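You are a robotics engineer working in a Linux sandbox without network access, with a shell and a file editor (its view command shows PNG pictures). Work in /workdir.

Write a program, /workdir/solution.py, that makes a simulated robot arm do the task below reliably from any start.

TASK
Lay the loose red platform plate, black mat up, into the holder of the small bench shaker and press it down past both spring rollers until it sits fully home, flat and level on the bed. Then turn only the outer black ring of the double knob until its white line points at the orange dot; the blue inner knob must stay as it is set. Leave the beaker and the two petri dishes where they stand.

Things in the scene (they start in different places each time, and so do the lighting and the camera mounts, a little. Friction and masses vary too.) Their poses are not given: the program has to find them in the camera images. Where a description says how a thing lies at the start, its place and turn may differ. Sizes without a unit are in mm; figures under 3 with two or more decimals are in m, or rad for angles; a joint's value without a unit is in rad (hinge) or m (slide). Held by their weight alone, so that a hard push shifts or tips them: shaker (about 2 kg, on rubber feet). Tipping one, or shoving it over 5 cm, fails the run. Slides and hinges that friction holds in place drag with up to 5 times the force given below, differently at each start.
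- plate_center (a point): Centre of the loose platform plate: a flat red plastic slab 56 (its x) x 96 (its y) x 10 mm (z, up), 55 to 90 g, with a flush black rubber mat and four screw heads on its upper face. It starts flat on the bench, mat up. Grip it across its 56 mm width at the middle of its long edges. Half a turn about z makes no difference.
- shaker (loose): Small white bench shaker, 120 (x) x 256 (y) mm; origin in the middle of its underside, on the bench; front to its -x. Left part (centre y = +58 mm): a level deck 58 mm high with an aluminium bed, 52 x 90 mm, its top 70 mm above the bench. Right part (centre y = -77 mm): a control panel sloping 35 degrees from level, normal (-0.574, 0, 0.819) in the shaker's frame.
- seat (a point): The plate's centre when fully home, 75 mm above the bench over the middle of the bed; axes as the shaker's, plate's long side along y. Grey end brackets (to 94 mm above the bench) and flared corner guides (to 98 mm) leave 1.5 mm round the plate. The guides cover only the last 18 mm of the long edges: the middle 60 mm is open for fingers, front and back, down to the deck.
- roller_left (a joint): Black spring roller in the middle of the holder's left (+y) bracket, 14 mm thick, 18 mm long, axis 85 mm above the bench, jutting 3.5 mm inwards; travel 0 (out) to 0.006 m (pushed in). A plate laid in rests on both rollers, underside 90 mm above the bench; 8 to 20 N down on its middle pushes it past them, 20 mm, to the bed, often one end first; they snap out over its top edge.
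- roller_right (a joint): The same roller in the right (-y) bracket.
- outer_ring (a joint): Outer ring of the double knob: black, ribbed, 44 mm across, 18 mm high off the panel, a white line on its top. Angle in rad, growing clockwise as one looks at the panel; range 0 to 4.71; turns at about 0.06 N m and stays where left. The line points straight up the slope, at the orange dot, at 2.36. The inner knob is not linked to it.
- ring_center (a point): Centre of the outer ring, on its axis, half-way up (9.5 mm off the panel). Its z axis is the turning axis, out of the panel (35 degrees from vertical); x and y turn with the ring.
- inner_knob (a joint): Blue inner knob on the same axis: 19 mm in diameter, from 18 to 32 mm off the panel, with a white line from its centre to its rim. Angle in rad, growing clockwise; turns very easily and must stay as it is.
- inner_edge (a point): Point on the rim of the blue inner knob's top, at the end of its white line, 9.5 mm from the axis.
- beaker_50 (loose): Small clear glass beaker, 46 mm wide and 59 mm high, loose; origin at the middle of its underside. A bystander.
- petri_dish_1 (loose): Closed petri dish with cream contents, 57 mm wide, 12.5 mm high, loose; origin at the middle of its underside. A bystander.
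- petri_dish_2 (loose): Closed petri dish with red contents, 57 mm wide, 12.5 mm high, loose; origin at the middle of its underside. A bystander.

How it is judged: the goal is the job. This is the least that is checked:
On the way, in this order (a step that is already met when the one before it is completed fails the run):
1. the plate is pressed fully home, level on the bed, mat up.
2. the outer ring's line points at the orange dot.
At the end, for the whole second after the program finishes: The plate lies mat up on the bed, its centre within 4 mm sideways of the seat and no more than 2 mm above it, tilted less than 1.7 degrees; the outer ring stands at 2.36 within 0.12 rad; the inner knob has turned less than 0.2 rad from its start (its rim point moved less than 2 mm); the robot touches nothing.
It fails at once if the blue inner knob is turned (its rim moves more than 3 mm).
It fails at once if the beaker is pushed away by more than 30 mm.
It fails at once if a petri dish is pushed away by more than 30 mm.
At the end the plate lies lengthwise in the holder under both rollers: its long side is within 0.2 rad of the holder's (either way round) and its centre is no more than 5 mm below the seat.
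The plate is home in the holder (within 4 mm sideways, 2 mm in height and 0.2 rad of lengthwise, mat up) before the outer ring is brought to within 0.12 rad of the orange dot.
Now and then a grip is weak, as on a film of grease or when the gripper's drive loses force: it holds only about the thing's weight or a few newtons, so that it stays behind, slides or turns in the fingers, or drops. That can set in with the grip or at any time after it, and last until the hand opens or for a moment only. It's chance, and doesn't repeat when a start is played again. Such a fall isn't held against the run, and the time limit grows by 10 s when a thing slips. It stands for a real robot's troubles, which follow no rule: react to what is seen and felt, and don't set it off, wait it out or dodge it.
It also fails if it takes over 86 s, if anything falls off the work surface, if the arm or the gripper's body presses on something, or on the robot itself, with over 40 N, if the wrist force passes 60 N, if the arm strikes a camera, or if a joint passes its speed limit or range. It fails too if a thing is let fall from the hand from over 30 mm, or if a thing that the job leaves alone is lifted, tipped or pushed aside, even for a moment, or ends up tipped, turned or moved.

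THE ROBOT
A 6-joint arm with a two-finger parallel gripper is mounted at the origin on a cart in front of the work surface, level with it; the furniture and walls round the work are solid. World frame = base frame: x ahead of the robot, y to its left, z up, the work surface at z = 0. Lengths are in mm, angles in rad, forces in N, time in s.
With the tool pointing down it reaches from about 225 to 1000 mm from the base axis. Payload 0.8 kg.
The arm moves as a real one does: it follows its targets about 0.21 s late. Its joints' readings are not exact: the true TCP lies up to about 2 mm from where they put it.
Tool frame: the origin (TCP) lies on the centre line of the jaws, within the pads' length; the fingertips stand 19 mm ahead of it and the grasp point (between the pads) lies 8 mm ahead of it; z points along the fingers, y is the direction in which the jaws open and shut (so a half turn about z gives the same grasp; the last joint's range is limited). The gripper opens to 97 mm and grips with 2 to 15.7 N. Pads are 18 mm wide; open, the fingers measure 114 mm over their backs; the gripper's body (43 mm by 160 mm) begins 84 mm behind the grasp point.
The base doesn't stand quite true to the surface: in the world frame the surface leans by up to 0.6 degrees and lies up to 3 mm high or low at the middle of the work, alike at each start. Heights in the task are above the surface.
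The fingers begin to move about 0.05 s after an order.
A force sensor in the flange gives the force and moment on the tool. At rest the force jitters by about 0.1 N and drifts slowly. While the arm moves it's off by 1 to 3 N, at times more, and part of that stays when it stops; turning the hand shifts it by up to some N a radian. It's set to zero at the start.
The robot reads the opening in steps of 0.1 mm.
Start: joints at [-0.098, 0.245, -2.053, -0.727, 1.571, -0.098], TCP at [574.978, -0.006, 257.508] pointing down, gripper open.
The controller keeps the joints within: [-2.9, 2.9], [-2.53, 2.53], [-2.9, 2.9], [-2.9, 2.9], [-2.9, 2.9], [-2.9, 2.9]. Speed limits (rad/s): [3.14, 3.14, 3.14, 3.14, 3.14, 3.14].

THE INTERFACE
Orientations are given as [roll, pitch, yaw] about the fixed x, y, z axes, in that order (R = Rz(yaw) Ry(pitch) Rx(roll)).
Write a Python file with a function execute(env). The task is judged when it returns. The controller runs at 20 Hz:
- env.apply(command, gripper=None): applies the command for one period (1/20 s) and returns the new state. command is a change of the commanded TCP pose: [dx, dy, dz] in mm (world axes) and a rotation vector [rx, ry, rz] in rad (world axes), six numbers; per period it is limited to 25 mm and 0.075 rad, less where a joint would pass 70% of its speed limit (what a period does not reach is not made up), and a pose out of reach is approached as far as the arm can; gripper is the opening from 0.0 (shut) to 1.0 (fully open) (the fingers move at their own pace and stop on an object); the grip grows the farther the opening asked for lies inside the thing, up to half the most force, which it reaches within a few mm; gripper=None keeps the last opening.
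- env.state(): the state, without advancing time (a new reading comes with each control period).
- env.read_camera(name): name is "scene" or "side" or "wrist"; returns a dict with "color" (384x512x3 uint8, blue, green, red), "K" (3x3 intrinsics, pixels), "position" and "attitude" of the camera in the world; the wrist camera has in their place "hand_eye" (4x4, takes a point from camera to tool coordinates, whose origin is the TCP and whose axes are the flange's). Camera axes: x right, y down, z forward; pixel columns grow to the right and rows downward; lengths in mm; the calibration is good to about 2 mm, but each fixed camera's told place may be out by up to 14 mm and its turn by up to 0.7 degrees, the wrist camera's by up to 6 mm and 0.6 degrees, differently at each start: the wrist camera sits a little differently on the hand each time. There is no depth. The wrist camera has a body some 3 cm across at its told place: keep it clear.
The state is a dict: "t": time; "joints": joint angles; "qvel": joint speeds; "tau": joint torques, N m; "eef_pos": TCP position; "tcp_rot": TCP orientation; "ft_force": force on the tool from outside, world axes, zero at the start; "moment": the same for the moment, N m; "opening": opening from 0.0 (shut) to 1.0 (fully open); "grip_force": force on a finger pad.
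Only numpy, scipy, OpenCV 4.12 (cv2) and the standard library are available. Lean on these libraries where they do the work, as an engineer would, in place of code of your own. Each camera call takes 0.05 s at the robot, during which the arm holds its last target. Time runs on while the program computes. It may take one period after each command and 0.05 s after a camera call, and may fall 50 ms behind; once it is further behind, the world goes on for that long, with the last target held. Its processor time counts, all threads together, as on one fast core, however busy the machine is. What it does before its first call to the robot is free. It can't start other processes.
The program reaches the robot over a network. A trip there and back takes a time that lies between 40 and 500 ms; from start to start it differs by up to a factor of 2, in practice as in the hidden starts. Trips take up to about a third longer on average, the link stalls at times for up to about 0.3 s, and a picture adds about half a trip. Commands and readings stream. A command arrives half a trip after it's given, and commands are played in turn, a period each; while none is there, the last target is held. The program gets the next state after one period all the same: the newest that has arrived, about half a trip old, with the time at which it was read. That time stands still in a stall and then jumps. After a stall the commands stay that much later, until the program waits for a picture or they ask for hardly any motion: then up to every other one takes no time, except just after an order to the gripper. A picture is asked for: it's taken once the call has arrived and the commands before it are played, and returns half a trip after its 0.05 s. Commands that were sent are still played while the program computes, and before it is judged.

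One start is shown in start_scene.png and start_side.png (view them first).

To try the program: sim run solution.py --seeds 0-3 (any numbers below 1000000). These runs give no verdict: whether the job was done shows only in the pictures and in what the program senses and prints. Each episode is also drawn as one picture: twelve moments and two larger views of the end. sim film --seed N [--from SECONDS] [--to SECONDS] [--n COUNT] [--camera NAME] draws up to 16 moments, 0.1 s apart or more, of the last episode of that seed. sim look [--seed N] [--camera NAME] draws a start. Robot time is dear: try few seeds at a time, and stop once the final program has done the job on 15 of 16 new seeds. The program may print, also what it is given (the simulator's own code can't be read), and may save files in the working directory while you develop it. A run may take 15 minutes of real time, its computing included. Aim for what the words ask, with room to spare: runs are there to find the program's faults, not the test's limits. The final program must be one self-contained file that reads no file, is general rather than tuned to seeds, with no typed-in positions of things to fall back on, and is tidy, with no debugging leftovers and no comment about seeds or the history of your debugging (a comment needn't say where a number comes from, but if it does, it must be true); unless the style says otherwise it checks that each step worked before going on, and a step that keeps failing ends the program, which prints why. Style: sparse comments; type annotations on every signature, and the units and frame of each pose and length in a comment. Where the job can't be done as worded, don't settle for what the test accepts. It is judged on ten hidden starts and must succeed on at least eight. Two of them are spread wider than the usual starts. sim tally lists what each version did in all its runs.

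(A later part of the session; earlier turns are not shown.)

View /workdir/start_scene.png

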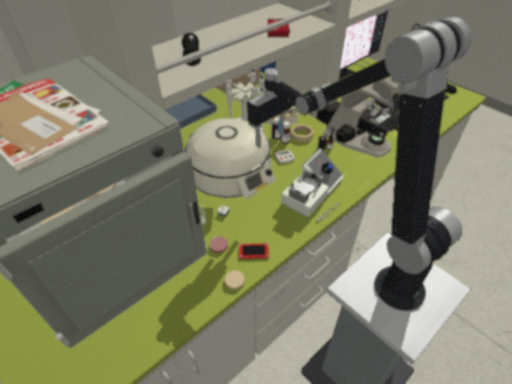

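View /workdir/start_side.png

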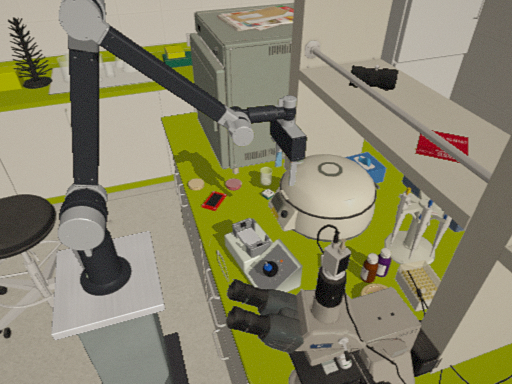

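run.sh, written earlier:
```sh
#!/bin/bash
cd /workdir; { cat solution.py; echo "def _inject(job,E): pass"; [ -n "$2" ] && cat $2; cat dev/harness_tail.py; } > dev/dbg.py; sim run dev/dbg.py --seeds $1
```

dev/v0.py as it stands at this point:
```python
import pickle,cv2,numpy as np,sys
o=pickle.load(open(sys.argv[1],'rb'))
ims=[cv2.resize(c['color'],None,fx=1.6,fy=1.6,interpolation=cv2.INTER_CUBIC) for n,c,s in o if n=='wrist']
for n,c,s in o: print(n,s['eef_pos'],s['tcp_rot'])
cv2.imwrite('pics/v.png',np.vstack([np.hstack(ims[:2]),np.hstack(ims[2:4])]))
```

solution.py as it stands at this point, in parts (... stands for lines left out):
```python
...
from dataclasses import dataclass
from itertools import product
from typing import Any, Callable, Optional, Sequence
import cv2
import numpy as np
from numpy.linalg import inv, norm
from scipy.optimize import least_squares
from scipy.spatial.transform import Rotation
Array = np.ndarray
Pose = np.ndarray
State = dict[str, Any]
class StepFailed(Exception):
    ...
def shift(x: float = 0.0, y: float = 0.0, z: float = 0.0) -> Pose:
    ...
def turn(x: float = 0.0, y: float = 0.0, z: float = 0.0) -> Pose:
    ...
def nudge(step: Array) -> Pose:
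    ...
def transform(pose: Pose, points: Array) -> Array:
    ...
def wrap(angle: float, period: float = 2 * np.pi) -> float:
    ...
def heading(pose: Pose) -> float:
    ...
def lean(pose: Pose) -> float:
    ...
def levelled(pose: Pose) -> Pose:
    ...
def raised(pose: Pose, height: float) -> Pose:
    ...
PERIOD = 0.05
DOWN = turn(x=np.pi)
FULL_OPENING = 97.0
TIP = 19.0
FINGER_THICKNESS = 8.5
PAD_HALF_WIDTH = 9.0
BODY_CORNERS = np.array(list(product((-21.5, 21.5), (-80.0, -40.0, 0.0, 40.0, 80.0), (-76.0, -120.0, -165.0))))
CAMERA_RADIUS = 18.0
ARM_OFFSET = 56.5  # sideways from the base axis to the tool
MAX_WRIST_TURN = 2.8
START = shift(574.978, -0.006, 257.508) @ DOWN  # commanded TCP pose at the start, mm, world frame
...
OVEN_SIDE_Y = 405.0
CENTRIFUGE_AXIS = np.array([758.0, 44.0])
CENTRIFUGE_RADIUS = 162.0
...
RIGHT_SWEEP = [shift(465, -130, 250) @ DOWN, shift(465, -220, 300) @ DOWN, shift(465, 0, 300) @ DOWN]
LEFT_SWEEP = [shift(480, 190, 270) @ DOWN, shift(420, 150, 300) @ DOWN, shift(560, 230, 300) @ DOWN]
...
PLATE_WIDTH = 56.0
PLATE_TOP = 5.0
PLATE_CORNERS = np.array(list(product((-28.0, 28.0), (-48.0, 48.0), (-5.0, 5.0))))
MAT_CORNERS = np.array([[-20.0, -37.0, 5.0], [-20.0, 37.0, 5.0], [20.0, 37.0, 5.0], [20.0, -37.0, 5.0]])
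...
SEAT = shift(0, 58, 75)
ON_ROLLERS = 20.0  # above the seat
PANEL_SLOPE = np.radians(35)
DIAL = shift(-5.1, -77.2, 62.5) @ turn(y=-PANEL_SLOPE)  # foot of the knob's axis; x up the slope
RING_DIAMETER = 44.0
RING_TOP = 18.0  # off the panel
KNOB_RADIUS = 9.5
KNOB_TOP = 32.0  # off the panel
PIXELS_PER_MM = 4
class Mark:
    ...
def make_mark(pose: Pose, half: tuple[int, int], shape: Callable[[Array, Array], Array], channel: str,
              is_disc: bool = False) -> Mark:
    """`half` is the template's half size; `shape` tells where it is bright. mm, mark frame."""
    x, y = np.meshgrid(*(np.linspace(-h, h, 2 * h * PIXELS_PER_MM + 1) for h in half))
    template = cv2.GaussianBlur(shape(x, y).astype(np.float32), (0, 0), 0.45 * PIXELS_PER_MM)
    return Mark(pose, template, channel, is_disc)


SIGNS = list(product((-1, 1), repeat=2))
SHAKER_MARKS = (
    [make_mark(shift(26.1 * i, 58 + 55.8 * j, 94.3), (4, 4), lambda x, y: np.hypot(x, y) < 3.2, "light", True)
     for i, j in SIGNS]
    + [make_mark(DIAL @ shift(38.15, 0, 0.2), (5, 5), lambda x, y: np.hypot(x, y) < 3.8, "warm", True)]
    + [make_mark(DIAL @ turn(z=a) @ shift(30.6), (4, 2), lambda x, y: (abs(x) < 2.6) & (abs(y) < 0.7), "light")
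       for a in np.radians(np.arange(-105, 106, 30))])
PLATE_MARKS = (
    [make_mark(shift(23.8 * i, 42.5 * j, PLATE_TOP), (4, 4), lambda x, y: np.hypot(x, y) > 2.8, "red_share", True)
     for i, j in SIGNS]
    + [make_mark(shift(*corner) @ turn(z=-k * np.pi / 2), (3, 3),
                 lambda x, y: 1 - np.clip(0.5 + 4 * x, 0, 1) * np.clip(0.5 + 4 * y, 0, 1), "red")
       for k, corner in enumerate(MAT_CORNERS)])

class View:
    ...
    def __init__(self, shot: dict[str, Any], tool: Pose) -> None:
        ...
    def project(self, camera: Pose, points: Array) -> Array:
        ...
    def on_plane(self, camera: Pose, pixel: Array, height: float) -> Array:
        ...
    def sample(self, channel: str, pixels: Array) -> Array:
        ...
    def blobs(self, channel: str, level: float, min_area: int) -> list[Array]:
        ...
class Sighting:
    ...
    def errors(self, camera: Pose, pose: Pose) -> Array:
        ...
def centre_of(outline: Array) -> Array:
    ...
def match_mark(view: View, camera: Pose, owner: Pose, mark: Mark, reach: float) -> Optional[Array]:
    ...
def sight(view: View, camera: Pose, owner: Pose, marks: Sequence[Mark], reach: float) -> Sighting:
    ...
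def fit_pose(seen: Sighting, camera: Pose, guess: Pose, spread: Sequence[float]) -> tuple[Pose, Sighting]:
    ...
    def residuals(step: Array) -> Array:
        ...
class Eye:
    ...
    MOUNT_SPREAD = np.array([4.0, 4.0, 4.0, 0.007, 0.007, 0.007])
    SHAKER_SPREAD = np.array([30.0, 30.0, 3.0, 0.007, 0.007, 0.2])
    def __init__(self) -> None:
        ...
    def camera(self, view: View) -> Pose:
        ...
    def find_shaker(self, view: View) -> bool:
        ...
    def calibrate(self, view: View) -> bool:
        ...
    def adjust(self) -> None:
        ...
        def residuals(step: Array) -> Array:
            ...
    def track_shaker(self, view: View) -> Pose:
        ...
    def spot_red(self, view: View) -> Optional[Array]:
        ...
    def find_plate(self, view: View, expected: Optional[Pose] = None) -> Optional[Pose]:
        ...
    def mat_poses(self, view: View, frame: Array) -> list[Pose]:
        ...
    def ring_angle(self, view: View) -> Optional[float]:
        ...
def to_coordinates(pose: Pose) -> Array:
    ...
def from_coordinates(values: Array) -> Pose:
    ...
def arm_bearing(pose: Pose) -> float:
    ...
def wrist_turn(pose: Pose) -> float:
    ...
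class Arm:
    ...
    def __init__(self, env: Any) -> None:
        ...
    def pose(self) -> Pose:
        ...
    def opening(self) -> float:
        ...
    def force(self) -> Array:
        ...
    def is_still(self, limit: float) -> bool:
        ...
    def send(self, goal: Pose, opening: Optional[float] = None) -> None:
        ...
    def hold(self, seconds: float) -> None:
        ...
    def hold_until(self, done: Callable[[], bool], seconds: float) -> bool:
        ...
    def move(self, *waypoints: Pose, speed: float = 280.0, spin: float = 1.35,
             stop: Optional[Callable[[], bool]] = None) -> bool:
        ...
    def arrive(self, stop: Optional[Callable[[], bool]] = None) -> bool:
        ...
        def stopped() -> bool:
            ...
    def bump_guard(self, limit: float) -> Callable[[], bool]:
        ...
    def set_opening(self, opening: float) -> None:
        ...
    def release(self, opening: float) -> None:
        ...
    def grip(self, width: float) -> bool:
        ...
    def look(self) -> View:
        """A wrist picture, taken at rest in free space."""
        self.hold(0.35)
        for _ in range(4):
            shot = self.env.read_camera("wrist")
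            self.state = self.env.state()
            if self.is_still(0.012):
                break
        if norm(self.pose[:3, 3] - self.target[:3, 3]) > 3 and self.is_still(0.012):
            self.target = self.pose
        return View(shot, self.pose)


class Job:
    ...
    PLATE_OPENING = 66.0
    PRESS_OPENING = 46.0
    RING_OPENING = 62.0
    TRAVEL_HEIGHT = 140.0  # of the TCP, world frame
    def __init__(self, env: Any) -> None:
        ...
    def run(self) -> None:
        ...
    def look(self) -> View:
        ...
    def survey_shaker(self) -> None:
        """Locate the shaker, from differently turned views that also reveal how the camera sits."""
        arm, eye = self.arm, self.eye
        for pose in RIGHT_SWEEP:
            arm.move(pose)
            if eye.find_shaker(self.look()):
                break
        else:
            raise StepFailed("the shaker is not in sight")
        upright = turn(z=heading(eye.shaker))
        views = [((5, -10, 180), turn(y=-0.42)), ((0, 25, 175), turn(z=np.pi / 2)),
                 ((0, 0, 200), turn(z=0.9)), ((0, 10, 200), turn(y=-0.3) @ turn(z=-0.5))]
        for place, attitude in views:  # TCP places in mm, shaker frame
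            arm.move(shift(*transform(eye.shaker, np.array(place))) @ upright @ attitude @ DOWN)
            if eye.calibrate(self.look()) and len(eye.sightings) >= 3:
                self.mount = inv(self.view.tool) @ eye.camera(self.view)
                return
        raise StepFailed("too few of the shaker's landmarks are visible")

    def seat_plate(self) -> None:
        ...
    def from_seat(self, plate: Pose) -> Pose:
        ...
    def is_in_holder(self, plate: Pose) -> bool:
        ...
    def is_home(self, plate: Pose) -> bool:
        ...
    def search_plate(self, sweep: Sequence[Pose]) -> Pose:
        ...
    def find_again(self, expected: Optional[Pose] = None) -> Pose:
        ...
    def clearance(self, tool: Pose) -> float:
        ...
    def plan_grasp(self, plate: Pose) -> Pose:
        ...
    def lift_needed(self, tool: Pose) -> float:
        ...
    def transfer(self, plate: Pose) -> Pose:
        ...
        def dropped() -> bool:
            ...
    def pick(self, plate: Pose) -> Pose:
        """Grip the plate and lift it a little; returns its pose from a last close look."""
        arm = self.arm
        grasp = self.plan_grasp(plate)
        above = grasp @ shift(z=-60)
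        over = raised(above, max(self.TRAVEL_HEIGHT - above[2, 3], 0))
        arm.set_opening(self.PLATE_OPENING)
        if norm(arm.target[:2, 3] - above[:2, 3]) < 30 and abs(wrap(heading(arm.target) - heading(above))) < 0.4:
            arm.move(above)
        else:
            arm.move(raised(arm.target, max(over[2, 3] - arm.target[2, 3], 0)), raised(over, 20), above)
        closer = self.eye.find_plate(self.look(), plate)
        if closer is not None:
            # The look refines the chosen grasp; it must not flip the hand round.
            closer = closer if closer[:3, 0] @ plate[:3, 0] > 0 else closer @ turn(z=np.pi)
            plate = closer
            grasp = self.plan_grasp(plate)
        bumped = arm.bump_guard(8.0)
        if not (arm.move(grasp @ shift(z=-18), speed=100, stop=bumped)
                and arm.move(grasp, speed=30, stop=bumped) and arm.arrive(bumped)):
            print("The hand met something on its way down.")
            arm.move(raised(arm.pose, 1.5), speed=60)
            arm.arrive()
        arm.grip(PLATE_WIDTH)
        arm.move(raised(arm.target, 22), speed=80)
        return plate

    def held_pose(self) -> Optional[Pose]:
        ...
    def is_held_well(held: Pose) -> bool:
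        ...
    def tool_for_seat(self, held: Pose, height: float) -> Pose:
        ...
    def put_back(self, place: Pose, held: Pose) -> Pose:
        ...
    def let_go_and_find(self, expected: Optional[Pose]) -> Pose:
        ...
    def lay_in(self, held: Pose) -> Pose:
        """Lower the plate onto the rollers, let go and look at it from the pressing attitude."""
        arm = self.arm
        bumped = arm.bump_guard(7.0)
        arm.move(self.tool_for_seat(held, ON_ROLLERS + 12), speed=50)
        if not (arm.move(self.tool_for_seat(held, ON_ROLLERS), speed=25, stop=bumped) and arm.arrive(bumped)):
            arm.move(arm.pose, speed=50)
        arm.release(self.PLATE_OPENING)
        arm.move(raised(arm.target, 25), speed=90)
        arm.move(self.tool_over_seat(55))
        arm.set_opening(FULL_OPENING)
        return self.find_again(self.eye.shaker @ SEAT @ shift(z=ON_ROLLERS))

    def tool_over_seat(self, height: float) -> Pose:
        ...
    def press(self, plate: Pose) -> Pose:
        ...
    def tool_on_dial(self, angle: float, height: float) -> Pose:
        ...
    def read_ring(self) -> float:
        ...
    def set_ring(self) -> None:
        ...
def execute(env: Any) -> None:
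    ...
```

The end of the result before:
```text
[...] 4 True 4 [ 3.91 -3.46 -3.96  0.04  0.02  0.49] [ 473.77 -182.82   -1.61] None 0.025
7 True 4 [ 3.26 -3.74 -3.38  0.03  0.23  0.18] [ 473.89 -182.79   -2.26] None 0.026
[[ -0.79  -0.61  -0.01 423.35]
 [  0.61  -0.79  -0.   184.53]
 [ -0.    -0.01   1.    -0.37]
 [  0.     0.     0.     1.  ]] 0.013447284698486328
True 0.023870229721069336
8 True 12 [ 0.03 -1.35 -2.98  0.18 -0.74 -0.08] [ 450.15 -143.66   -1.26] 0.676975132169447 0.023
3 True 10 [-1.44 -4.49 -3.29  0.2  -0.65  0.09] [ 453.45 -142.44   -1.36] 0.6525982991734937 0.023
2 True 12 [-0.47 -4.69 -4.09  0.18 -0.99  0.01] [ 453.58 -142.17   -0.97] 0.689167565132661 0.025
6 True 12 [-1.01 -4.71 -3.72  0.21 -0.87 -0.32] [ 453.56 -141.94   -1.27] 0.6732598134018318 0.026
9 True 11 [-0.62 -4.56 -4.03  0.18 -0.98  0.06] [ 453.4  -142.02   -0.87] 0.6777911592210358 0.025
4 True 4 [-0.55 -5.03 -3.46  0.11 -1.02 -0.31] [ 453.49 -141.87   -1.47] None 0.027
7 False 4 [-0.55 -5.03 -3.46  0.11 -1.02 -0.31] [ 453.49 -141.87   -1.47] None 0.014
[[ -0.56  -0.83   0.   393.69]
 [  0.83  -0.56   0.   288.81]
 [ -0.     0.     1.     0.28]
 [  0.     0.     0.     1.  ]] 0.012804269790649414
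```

```bash
cd /workdir; dev/run.sh 1
```

```text
seed 1: ran (36.95 s)
  peaks (forces smoothed over 0.04 s; joint_speed as a share of its limit): {'wrist_N': 18.15, 'joint_speed': 0.55}
  printed:
      5.7 shaker [463.35 -77.9   -0.07   0.13   0.06  10.  ] mount [ 2.35 -4.24 -0.75  0.19  0.15 -0.96] [12, 11, 11]
     13.2 picked [496.2  244.9    2.66   0.52  -0.27  42.01] tilt 0.6 clear 74 open 56.3 grip 7.8
     14.1 held (array([-0.18, -0.29, 15.06]), array([ 0.45,  0.42, -0.14])) grip 7.8
     16.7 held (array([-0.17, -0.29, 15.01]), array([ 0.42,  0.42, -0.14])) grip 7.8
     21.0 laid [-0.57 -1.25 16.66] [-0.13  1.99 -0.19] shaker [465.14 -77.84  -0.25   0.18   0.04  10.2 ]
     28.0 pressed [-0.89  0.54 -2.41] [-0.09 -0.39 -0.97] shaker [463.73 -77.38  -0.5    0.24  -0.    10.02]
    The plate is home.
     30.3 ring 0.86 shaker [461.84 -77.66   0.1    0.2    0.01   9.83]
     35.6 ring 0.016 shaker [461.75 -78.02   0.14   0.21   0.01   9.96]
    The ring's line is +0.016 rad from the dot.
     35.6 end; shots 16 max|q| [0.65 0.86 2.63 2.32 2.01 1.96]
    data/r_24216991_461.pkl
seed 1 drawn, picture: /workdir/pics/film_5_1.png
1 run
```

View /workdir/pics/film_5_1.png

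```bash
cd /workdir; cat > dev/v2.py <<'E'
import pickle,cv2,numpy as np,sys
log,shots,ev=pickle.load(open(sys.argv[1],'rb'))
ims=[]
for i,(c,s,tag) in enumerate(shots):
    if i+1<len(shots) and np.linalg.norm(shots[i+1][1]['eef_pos']-s['eef_pos'])<3 and shots[i+1][1]['t']-s['t']<1.2: continue
    im=c['color'].copy(); cv2.putText(im,f"{i} {s['t']:.1f} {tag}",(5,15),0,.5,(255,255,255)); ims.append(im)
while len(ims)%4: ims.append(ims[0]*0)
cv2.imwrite('pics/v.png',np.vstack([np.hstack(ims[i:i+4]) for i in range(0,len(ims),4)]))
print([(round(s['t'],1),np.abs(s['qvel']).max().round(3)) for c,s,t in shots])
E
python3 dev/v2.py data/r_24216991_461.pkl
cat > dev/lg.py <<'E'
import pickle,numpy as np,sys
np.set_printoptions(precision=2,suppress=True,linewidth=170)
log,shots,ev=pickle.load(open(sys.argv[1],'rb'))
P=np.array([574.978,-0.006,257.508]);a,b,k=map(float,sys.argv[2:5])
for i,(s,c,g,tag) in enumerate(log):
    P=P+c[:3]
    if a<=s['t']<=b and i%int(k)==0: print(f"{s['t']:.2f} {tag[:6]} cmd",P,s['eef_pos'],'F',s['ft_force'],'M',s['moment'],f"o {s['opening']*97:.1f} g {s['grip_force']:.1f} v {np.abs(s['qvel']).max():.3f}")
E
python3 dev/lg.py data/r_24216991_461.pkl 22.3 26.5 2;  python3 dev/lg.py data/r_24216991_461.pkl 31 34.6 3; python3 dev/lg.py data/r_24216991_461.pkl 17 19 3
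```

View /workdir/pics/v.png

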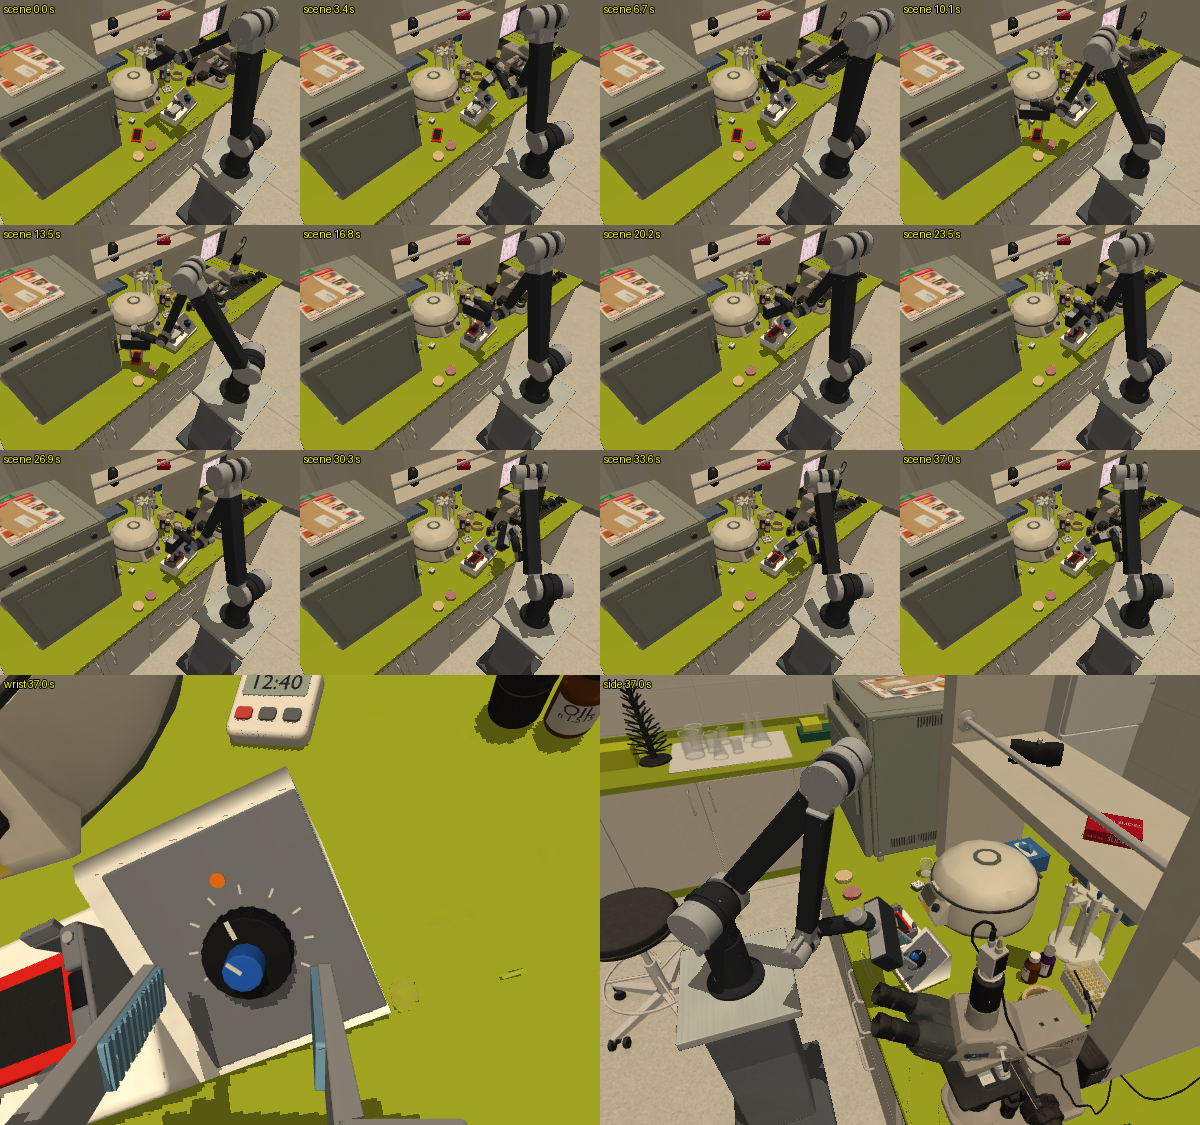

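```text
[(1.5, np.float64(0.009)), (3.1, np.float64(0.027)), (3.3, np.float64(0.011)), (5.5, np.float64(0.016)), (5.7, np.float64(0.004)), (8.0, np.float64(0.025)), (8.2, np.float64(0.003)), (10.2, np.float64(0.011)), (13.8, np.float64(0.014)), (14.1, np.float64(0.004)), (16.7, np.float64(0.009)), (21.0, np.float64(0.011)), (28.0, np.float64(0.011)), (30.0, np.float64(0.023)), (30.3, np.float64(0.006)), (35.6, np.float64(0.005))]
22.36 press cmd [454.98 -21.11 118.55] [454.98 -21.4  123.92] F [0.85 0.85 0.19] M [ 0.02 -0.01  0.  ] o 45.9 g 0.0 v 0.100
22.45 press cmd [454.97 -21.11 117.05] [455.07 -21.24 122.32] F [0.87 0.79 0.15] M [ 0.01 -0.    0.02] o 45.9 g 0.0 v 0.070
22.55 press cmd [454.97 -21.1  115.55] [455.18 -21.16 121.06] F [0.84 0.93 0.43] M [-0.   -0.01  0.01] o 45.9 g 0.0 v 0.057
22.66 press cmd [454.97 -21.1  114.05] [455.15 -21.11 119.48] F [0.87 0.92 0.74] M [-0.   -0.01  0.02] o 45.9 g 0.0 v 0.052
22.76 press cmd [454.97 -21.09 112.55] [455.09 -21.09 117.91] F [1.24 0.71 0.67] M [-0.   -0.02  0.01] o 45.9 g 0.0 v 0.055
22.85 press cmd [454.97 -21.09 111.05] [455.37 -21.11 116.84] F [-1.66  2.65  7.8 ] M [ 0.12  0.57 -0.06] o 45.9 g 3.8 v 0.069
22.96 press cmd [454.97 -21.08 109.55] [455.62 -20.81 115.81] F [-2.5   4.5  10.06] M [ 0.3   0.65 -0.07] o 45.9 g 4.6 v 0.050
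23.06 press cmd [454.97 -21.08 108.05] [455.56 -20.26 114.35] F [-1.7   4.39  5.51] M [ 0.57  0.4  -0.02] o 45.9 g 2.5 v 0.157
23.16 press cmd [454.96 -21.08 106.55] [455.81 -20.12 112.75] F [-1.93  5.05 10.32] M [ 0.57  0.53 -0.05] o 45.9 g 5.4 v 0.071
23.26 press cmd [454.96 -21.07 105.05] [456.18 -19.93 111.51] F [-1.63  5.5   8.71] M [ 0.65  0.54 -0.05] o 45.9 g 4.5 v 0.047
23.35 press cmd [454.96 -21.07 103.56] [455.73 -19.36 109.62] F [0.27 4.34 3.09] M [ 0.67 -0.02  0.04] o 45.9 g 1.6 v 0.056
23.45 press cmd [454.96 -21.06 102.06] [455.34 -19.79 107.59] F [1.29 2.97 1.41] M [ 0.25 -0.05  0.04] o 45.9 g 0.6 v 0.054
23.55 press cmd [454.96 -21.06 101.03] [455.22 -20.01 105.9 ] F [1.26 2.7  1.56] M [ 0.23 -0.05  0.02] o 45.9 g 0.7 v 0.059
23.66 press cmd [454.96 -21.06 100.93] [455.17 -20.17 104.27] F [1.06 1.9  1.59] M [ 0.22 -0.05  0.03] o 45.9 g 0.7 v 0.055
23.74 press cmd [454.96 -21.06 100.93] [455.15 -20.26 103.08] F [1.08 1.8  1.63] M [ 0.17 -0.05  0.02] o 45.9 g 0.8 v 0.047
23.84 press cmd [454.96 -21.06 100.93] [455.14 -20.34 101.93] F [1.63 1.33 2.01] M [ 0.14 -0.06  0.01] o 45.9 g 0.9 v 0.027
23.96 press cmd [454.96 -21.06 100.93] [455.12 -20.4  101.3 ] F [1.83 1.59 1.38] M [ 0.09 -0.07  0.01] o 45.9 g 0.8 v 0.010
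24.05 press cmd [454.96 -21.06 100.93] [455.11 -20.42 101.14] F [1.42 1.4  1.53] M [ 0.06 -0.09  0.05] o 45.9 g 0.8 v 0.005
24.16 press cmd [454.96 -21.06 100.93] [455.12 -20.42 101.09] F [1.36 1.25 1.75] M [ 0.04 -0.1   0.01] o 45.9 g 0.8 v 0.002
24.25 press cmd [454.96 -21.06 100.93] [455.1  -20.42 101.05] F [1.77 1.37 1.66] M [ 0.04 -0.12  0.05] o 45.9 g 0.8 v 0.001
24.36 press cmd [454.96 -21.06 100.93] [455.09 -20.42 101.02] F [1.84 1.2  1.22] M [ 0.03 -0.15  0.04] o 45.9 g 0.6 v 0.005
24.45 press cmd [454.96 -21.06 100.93] [455.09 -20.42 101.  ] F [1.71 1.37 1.62] M [ 0.02 -0.15  0.04] o 45.9 g 0.7 v 0.001
24.56 press cmd [454.96 -21.06 100.93] [455.06 -20.53 100.98] F [1.58 2.25 1.17] M [ 0.22 -0.13  0.03] o 45.9 g 0.6 v 0.008
24.64 press cmd [454.96 -21.06 100.84] [455.04 -20.7  100.97] F [1.73 2.8  0.93] M [ 0.29 -0.09  0.03] o 45.9 g 0.6 v 0.038
24.76 press cmd [454.96 -21.06 100.56] [455.01 -20.98 100.97] F [1.31 2.24 0.99] M [ 0.17 -0.03  0.03] o 45.9 g 0.5 v 0.005
24.86 press cmd [454.96 -21.06 100.27] [455.01 -21.05 100.96] F [1.23 2.17 1.44] M [ 0.21 -0.03  0.01] o 45.9 g 0.5 v 0.002
24.95 press cmd [454.96 -21.06  99.98] [454.98 -21.08 100.96] F [1.7  2.37 1.22] M [ 0.22 -0.14  0.04] o 45.9 g 0.6 v 0.009
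25.05 press cmd [454.96 -21.05  99.68] [454.87 -21.13 100.69] F [1.69 1.75 1.26] M [ 0.12 -0.16  0.04] o 45.9 g 0.6 v 0.013
25.16 press cmd [454.96 -21.05  99.39] [454.79 -21.17 100.19] F [1.99 1.69 0.98] M [ 0.09 -0.13  0.03] o 45.9 g 0.3 v 0.011
25.26 press cmd [454.96 -21.05  99.09] [454.74 -21.23  99.83] F [1.44 1.23 0.72] M [ 0.01 -0.05  0.03] o 45.9 g 0.1 v 0.010
25.36 press cmd [454.96 -21.05  98.8 ] [454.79 -21.27  99.57] F [1.16 1.44 0.22] M [-0.   -0.01  0.03] o 45.9 g 0.0 v 0.013
25.45 press cmd [454.96 -21.05  98.5 ] [454.4  -21.2   99.18] F [1.16 0.94 0.4 ] M [0.02 0.01 0.02] o 45.9 g 0.0 v 0.013
25.56 press cmd [454.96 -21.05  98.21] [454.41 -21.19  98.93] F [1.25 1.05 0.13] M [ 0.01 -0.01  0.03] o 45.9 g 0.0 v 0.012
25.65 press cmd [454.96 -21.05  97.92] [454.49 -21.22  98.73] F [1.21 1.16 0.17] M [-0.01 -0.01  0.01] o 45.9 g 0.0 v 0.012
25.76 press cmd [454.96 -21.05  97.62] [454.58 -21.23  98.47] F [1.34 1.04 0.34] M [ 0.02 -0.02  0.02] o 45.9 g 0.0 v 0.009
25.86 press cmd [454.96 -21.05  97.33] [454.65 -21.24  98.21] F [1.22 1.36 0.17] M [ 0.   -0.01  0.02] o 45.9 g 0.0 v 0.010
25.95 press cmd [454.96 -21.05  97.03] [454.72 -21.25  97.98] F [1.4  1.53 0.56] M [ 0.01 -0.02  0.03] o 45.9 g 0.0 v 0.010
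26.04 press cmd [454.96 -21.05  96.74] [454.77 -21.26  97.74] F [1.45 0.81 0.31] M [-0.01  0.    0.  ] o 45.9 g 0.0 v 0.011
26.15 press cmd [454.95 -21.04  96.45] [454.86 -21.28  97.48] F [-0.01  0.9   2.  ] M [0.07 0.19 0.05] o 45.9 g 1.0 v 0.017
26.26 press cmd [454.95 -21.04  96.15] [455.05 -21.32  97.45] F [-1.29  0.87  5.28] M [0.09 0.53 0.09] o 45.9 g 2.7 v 0.010
26.35 press cmd [454.95 -21.04  95.95] [455.16 -21.35  97.42] F [-3.39  0.29  8.76] M [0.14 0.95 0.16] o 45.9 g 4.4 v 0.011
26.45 press cmd [454.95 -21.04  96.28] [455.22 -21.38  97.39] F [-5.08 -0.13 11.69] M [0.14 1.21 0.21] o 45.9 g 5.9 v 0.024
31.13 set_ri cmd [ 448.23 -158.7    93.95] [ 437.94 -161.38  106.42] F [-1.34  2.31  1.86] M [-0.03  0.24  0.04] o 62.0 g 0.0 v 0.119
31.28 set_ri cmd [ 452.3  -157.98   88.05] [ 441.5  -160.73  100.81] F [-1.    1.71  2.52] M [-0.03  0.21  0.04] o 62.0 g 0.0 v 0.136
31.43 set_ri cmd [ 456.18 -157.29   82.42] [ 446.2  -159.61   95.47] F [-1.38  1.91  3.38] M [-0.05  0.22  0.03] o 62.0 g 0.0 v 0.134
31.58 set_ri cmd [ 457.04 -157.13   81.17] [ 451.01 -158.33   89.4 ] F [-1.38  2.21  2.03] M [-0.04  0.21  0.03] o 62.0 g 0.0 v 0.130
31.73 set_ri cmd [ 457.04 -157.13   81.17] [ 454.63 -157.49   84.35] F [-1.76  1.93  2.56] M [-0.05  0.22  0.05] o 62.0 g 0.0 v 0.092
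31.88 set_ri cmd [ 457.04 -157.13   81.17] [ 456.38 -157.09   81.84] F [-1.74  2.4   2.41] M [-0.05  0.22  0.04] o 62.0 g 0.0 v 0.024
32.03 set_ri cmd [ 457.04 -157.13   81.17] [ 456.89 -157.09   81.43] F [-1.37  2.47  2.17] M [-0.03  0.22  0.05] o 62.0 g 0.0 v 0.006
32.17 set_ri cmd [ 457.04 -157.13   81.17] [ 457.   -157.15   81.35] F [-1.38  2.51  2.04] M [-0.05  0.22  0.05] o 61.8 g 0.0 v 0.001
32.33 set_ri cmd [ 457.04 -157.13   81.17] [ 457.04 -157.21   81.29] F [-0.99  1.05  3.02] M [-0.17  0.14 -0.04] o 43.9 g 8.8 v 0.032
32.48 set_ri cmd [ 457.04 -157.13   81.17] [ 457.07 -157.22   81.28] F [-1.61  2.52  2.83] M [-0.07  0.2   0.03] o 43.9 g 7.9 v 0.001
32.62 set_ri cmd [ 457.04 -157.13   81.17] [ 457.07 -157.22   81.28] F [-1.74  2.44  3.1 ] M [-0.06  0.2   0.03] o 43.9 g 7.9 v 0.001
32.78 set_ri cmd [ 457.04 -157.13   81.17] [ 457.07 -157.22   81.27] F [-2.17  2.42  3.2 ] M [-0.21  0.18  0.25] o 43.9 g 7.9 v 0.096
32.93 set_ri cmd [ 457.04 -157.13   81.17] [ 457.08 -157.24   81.28] F [-1.59  1.58  3.81] M [-0.31  0.12  0.21] o 43.9 g 7.9 v 0.534
33.08 set_ri cmd [ 457.04 -157.13   81.17] [ 457.09 -157.29   81.3 ] F [-1.12 -0.05  2.43] M [-0.38  0.03  0.16] o 43.9 g 7.8 v 0.713
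33.23 set_ri cmd [ 457.04 -157.13   81.17] [ 457.15 -157.37   81.3 ] F [-2.16 -0.26  3.33] M [-0.35  0.16  0.17] o 43.9 g 7.8 v 0.768
33.38 set_ri cmd [ 457.04 -157.13   81.17] [ 457.15 -157.43   81.32] F [-1.91 -1.28  1.22] M [-0.41  0.08  0.1 ] o 43.9 g 7.8 v 0.782
33.52 set_ri cmd [ 457.04 -157.13   81.17] [ 457.18 -157.52   81.32] F [-3.65 -0.46  1.9 ] M [-0.41  0.13  0.1 ] o 43.9 g 7.8 v 0.787
33.68 set_ri cmd [ 457.04 -157.13   81.17] [ 457.18 -157.59   81.31] F [-2.44 -1.19  2.09] M [-0.47  0.17  0.08] o 43.9 g 7.8 v 0.787
33.83 set_ri cmd [ 457.04 -157.13   81.17] [ 457.18 -157.66   81.3 ] F [-2.12 -2.27  1.39] M [-0.52  0.08  0.01] o 43.9 g 7.8 v 0.750
33.98 set_ri cmd [ 457.04 -157.13   81.17] [ 457.16 -157.7    81.29] F [-2.23 -4.12  0.47] M [-0.56  0.08 -0.06] o 43.9 g 7.8 v 0.387
34.12 set_ri cmd [ 457.04 -157.13   81.17] [ 457.16 -157.73   81.29] F [-2.77 -3.76  0.66] M [-0.59  0.07 -0.08] o 43.9 g 7.8 v 0.126
34.28 set_ri cmd [ 457.04 -157.13   81.17] [ 457.17 -157.51   81.26] F [-3.98 -0.87  0.17] M [-0.03  0.27 -0.03] o 49.0 g 0.0 v 0.024
34.42 set_ri cmd [ 456.73 -157.19   81.62] [ 457.23 -157.43   81.32] F [-3.63 -1.22  0.23] M [-0.05  0.25 -0.03] o 61.0 g 0.0 v 0.004
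34.58 set_ri cmd [ 451.39 -158.14   89.36] [ 457.26 -157.39   81.34] F [-3.73 -1.13  0.71] M [-0.04  0.25 -0.04] o 61.9 g 0.0 v 0.001
17.03 lay_in cmd [454.32 -22.64 122.37] [453.36 -21.07 130.09] F [-6.56  0.62 -0.01] M [-0.01  0.03 -0.11] o 56.3 g 7.8 v 0.021
17.18 lay_in cmd [454.36 -22.69 121.33] [453.8  -21.66 127.85] F [-6.7   1.59 -0.38] M [ 0.01  0.03 -0.11] o 56.3 g 7.8 v 0.083
17.33 lay_in cmd [454.36 -22.68 117.89] [453.95 -22.43 123.74] F [-6.68  0.41 -1.47] M [ 0.02  0.03 -0.11] o 56.3 g 7.8 v 0.060
17.48 lay_in cmd [454.35 -22.67 114.29] [454.26 -22.77 121.63] F [-6.07  0.88 -0.56] M [ 0.01  0.02 -0.11] o 56.3 g 7.8 v 0.060
17.64 lay_in cmd [454.35 -22.66 110.86] [454.37 -22.84 118.66] F [-6.83  0.91 -0.72] M [-0.01  0.01 -0.11] o 56.3 g 7.8 v 0.081
17.79 lay_in cmd [454.35 -22.66 110.09] [454.32 -22.83 115.21] F [-6.27  1.31 -0.26] M [-0.01  0.03 -0.12] o 56.3 g 7.8 v 0.078
17.94 lay_in cmd [454.35 -22.66 110.09] [454.25 -22.82 111.98] F [-6.36  0.92 -0.36] M [ 0.01  0.04 -0.1 ] o 56.3 g 7.8 v 0.054
18.08 lay_in cmd [454.35 -22.66 110.09] [454.24 -22.72 110.5 ] F [-6.56  0.71 -0.57] M [ 0.01  0.01 -0.11] o 56.3 g 7.8 v 0.021
18.24 lay_in cmd [454.35 -22.66 110.09] [454.35 -22.7  110.25] F [-6.52  0.48 -0.13] M [-0.    0.03 -0.11] o 56.3 g 7.8 v 0.004
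18.39 lay_in cmd [454.35 -22.66 110.09] [454.47 -22.71 110.31] F [-6.53  0.23  0.32] M [-0.03  0.03 -0.11] o 64.0 g 0.0 v 0.001
18.54 lay_in cmd [454.35 -22.66 116.34] [454.47 -22.72 110.3 ] F [-6.69  0.4   0.63] M [-0.01  0.01 -0.13] o 65.9 g 0.0 v 0.000
18.69 lay_in cmd [454.35 -22.66 128.84] [454.47 -22.72 110.3 ] F [-6.51  0.26  0.4 ] M [ 0.01  0.03 -0.11] o 65.9 g 0.0 v 0.001
18.84 lay_in cmd [454.35 -22.66 135.09] [451.94 -22.28 111.02] F [-6.52  0.75  0.06] M [-0.01  0.03 -0.12] o 65.9 g 0.0 v 0.203
18.99 lay_in cmd [454.35 -22.66 135.55] [450.15 -21.9  121.43] F [-6.98  0.87 -0.37] M [ 0.01  0.02 -0.09] o 65.9 g 0.0 v 0.239
```

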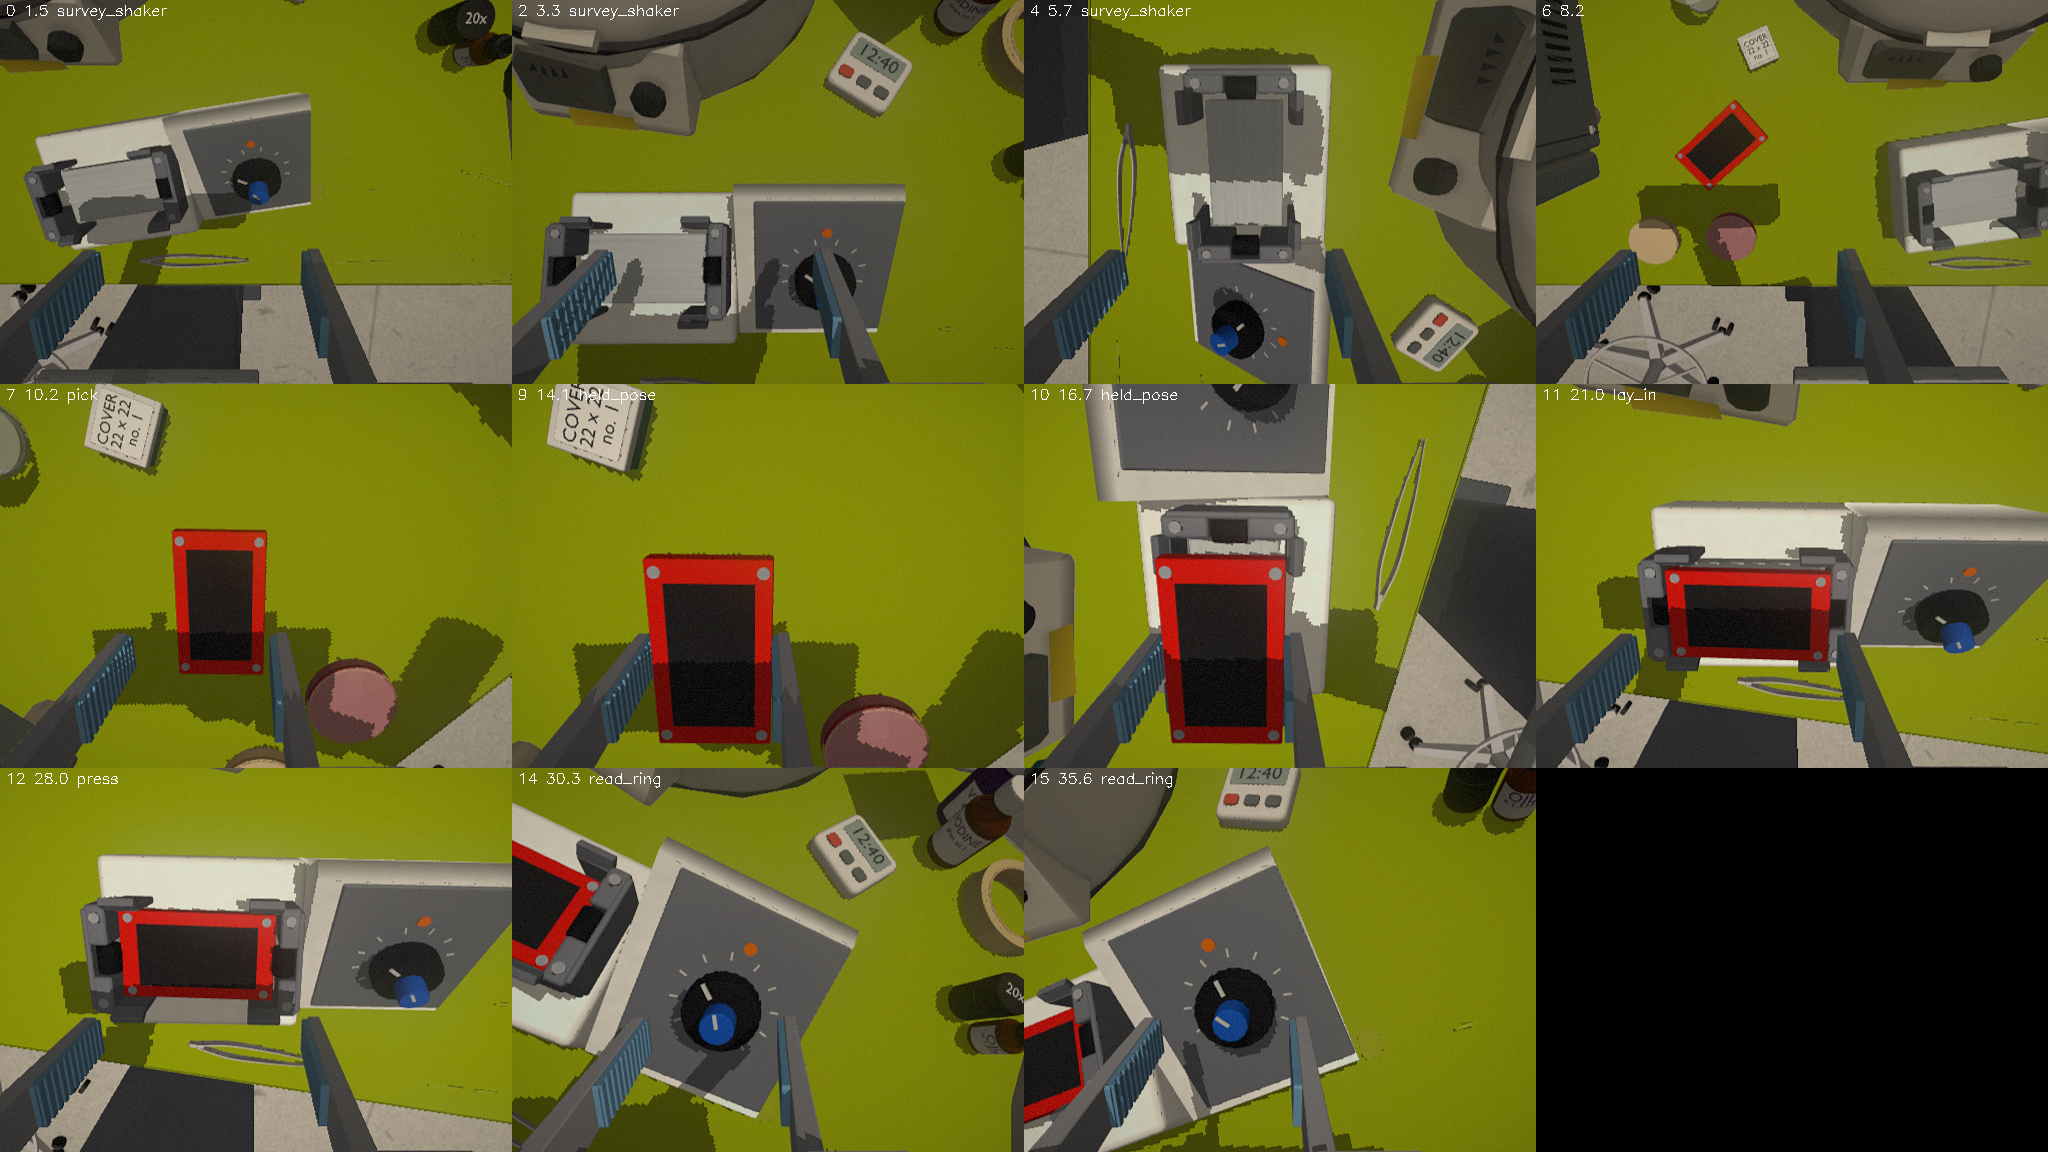

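```bash
cd /workdir; python3 - <<'E'
s=open('solution.py').read()
s=s.replace("((5, -10, 180), turn(y=-0.42))","((-15, -15, 180), turn(y=-0.42))")
s=s.replace("self.hold(0.35)\n","self.hold(0.5)\n")
s=s.replace("arm.move(raised(arm.target, 22), speed=80)","arm.move(raised(arm.target, 22), speed=35)")
s=s.replace("arm.move(raised(arm.target, 25), speed=90)","arm.move(raised(arm.target, 22), speed=35)")
s=s.replace("23.8 * i, 42.5 * j","23.6 * i, 42.1 * j")
open('solution.py','w').write(s)
E
dev/run.sh 0,16,60,8
```

```text
seed 0: stopped at 12.21 s: the arm or the gripper's body pressed on something with over 40 N (gripper body/arm wrist3 on incubator_c4) (12.21 s)
  peaks (forces smoothed over 0.04 s; joint_speed as a share of its limit): {'wrist_N': 41.28, 'joint_speed': 0.52}
  printed:
      5.8 shaker [ 467.03 -173.72   -3.83    0.08   -0.12  -10.04] mount [-2.53 -4.13  2.82  0.41  0.2   0.  ] [9, 11, 9]
     12.1 end; shots 5 max|q| [0.58 0.55 2.56 1.76 1.73 1.82]
    data/r_24278945_467.pkl
seed 16: ran (38.28 s)
  peaks (forces smoothed over 0.04 s; joint_speed as a share of its limit): {'wrist_N': 21.59, 'joint_speed': 0.57}
  printed:
      5.8 shaker [ 465.07 -151.07   -2.93    0.18    0.05   -3.21] mount [ 1.54 -5.    3.72  0.3  -0.35 -0.47] [11, 12, 11]
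     13.7 picked [501.03  48.02   0.61   0.63  -0.48  89.11] tilt 0.7 clear 24 open 56.2 grip 7.8
     14.5 held (array([-0.12,  0.41, 19.06]), array([11.39,  0.39,  0.  ])) grip 7.8
     17.3 held (array([-0.04,  0.4 , 18.93]), array([11.32,  0.51,  0.03])) grip 7.8
     22.1 laid [-0.95 -0.85 17.67] [ 2.8   1.49 -1.13] shaker [ 464.86 -151.34   -2.67    0.13    0.03   -3.19]
     29.3 pressed [-0.08  0.28 -1.52] [-0.41 -0.5  -0.19] shaker [ 464.59 -151.24   -2.89    0.28   -0.04   -3.32]
    The plate is home.
     31.5 ring 0.687 shaker [ 465.46 -151.17   -2.26    0.28   -0.04   -3.28]
     36.9 ring 0.018 shaker [ 465.   -151.1    -1.89    0.3    -0.04   -3.26]
    The ring's line is +0.018 rad from the dot.
     36.9 end; shots 12 max|q| [0.77 0.88 2.61 2.34 1.96 1.92]
    data/r_24298926_464.pkl
seed 60: ran (37.82 s)
  peaks (forces smoothed over 0.04 s; joint_speed as a share of its limit): {'wrist_N': 17.47, 'joint_speed': 0.58}
  printed:
      5.6 shaker [ 458.9  -207.31   -2.69    0.2    -0.03    9.93] mount [-2.67  2.79  1.35  0.01 -0.38 -0.49] [12, 12, 11]
    The hand met something on its way down.
     14.5 picked [511.32  84.63   0.93   0.56  -0.13  38.18] tilt 0.6 clear 25 open 56.2 grip 7.8
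     15.2 held (array([ 0.63,  0.47, 15.87]), array([ 0.16,  0.49, -0.27])) grip 7.8
     17.9 held (array([ 0.6 ,  0.42, 15.98]), array([ 0.29,  0.43, -0.32])) grip 7.8
     22.6 laid [-0.04 -1.48 17.7 ] [-0.12  2.07 -0.2 ] shaker [ 458.65 -207.77   -3.15    0.24   -0.09    9.99]
     28.4 pressed [ 0.19  0.16 -1.4 ] [-0.49 -0.27 -0.67] shaker [ 458.46 -207.72   -2.85    0.32   -0.11    9.89]
    The plate is home.
     30.6 ring 1.218 shaker [ 459.18 -207.1    -2.14    0.28   -0.09    9.79]
     36.5 ring 0.019 shaker [ 458.91 -207.42   -2.18    0.33   -0.08    9.81]
    The ring's line is +0.019 rad from the dot.
     36.5 end; shots 11 max|q| [0.89 0.78 2.49 1.98 2.1  2.24]
    data/r_24299014_458.pkl
seed 8: ran (37.78 s)
  peaks (forces smoothed over 0.04 s; joint_speed as a share of its limit): {'wrist_N': 22.3, 'joint_speed': 0.55}
  printed:
      6.0 shaker [459.15 -72.9   -2.23   0.08  -0.05   6.05] mount [ 2.28 -3.28  2.54  0.19 -0.4  -0.83] [12, 12, 11]
    The hand met something on its way down.
     14.8 picked [468.75 150.17   1.     0.42  -0.27  33.61] tilt 0.5 clear 86 open 56.2 grip 7.8
     15.6 held (array([ 0.43,  0.17, 16.2 ]), array([ 0.26,  0.39, -0.39])) grip 7.8
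     18.0 held (array([ 0.38,  0.18, 16.22]), array([ 0.26,  0.4 , -0.41])) grip 7.8
     22.8 laid [ 0.04 -0.9  18.27] [-0.23  0.73 -0.22] shaker [459.18 -73.06  -2.69   0.13  -0.06   6.16]
     28.8 pressed [-1.73  0.18 -1.6 ] [-0.25 -0.51 -0.11] shaker [458.35 -73.18  -2.63   0.43  -0.08   5.88]
    The plate is home.
     31.0 ring 0.723 shaker [459.21 -72.59  -1.64   0.4   -0.07   5.98]
     36.4 ring 0.011 shaker [458.98 -72.58  -1.39   0.41  -0.08   6.02]
    The ring's line is +0.011 rad from the dot.
     36.4 end; shots 12 max|q| [0.64 0.9  2.67 2.41 1.98 1.89]
    data/r_24298526_458.pkl
seed 0 drawn, picture: /workdir/pics/film_9_0.png
seed 8 drawn, picture: /workdir/pics/film_9_8.png
seed 16 drawn, picture: /workdir/pics/film_9_16.png
seed 60 drawn, picture: /workdir/pics/film_9_60.png
4 run
```

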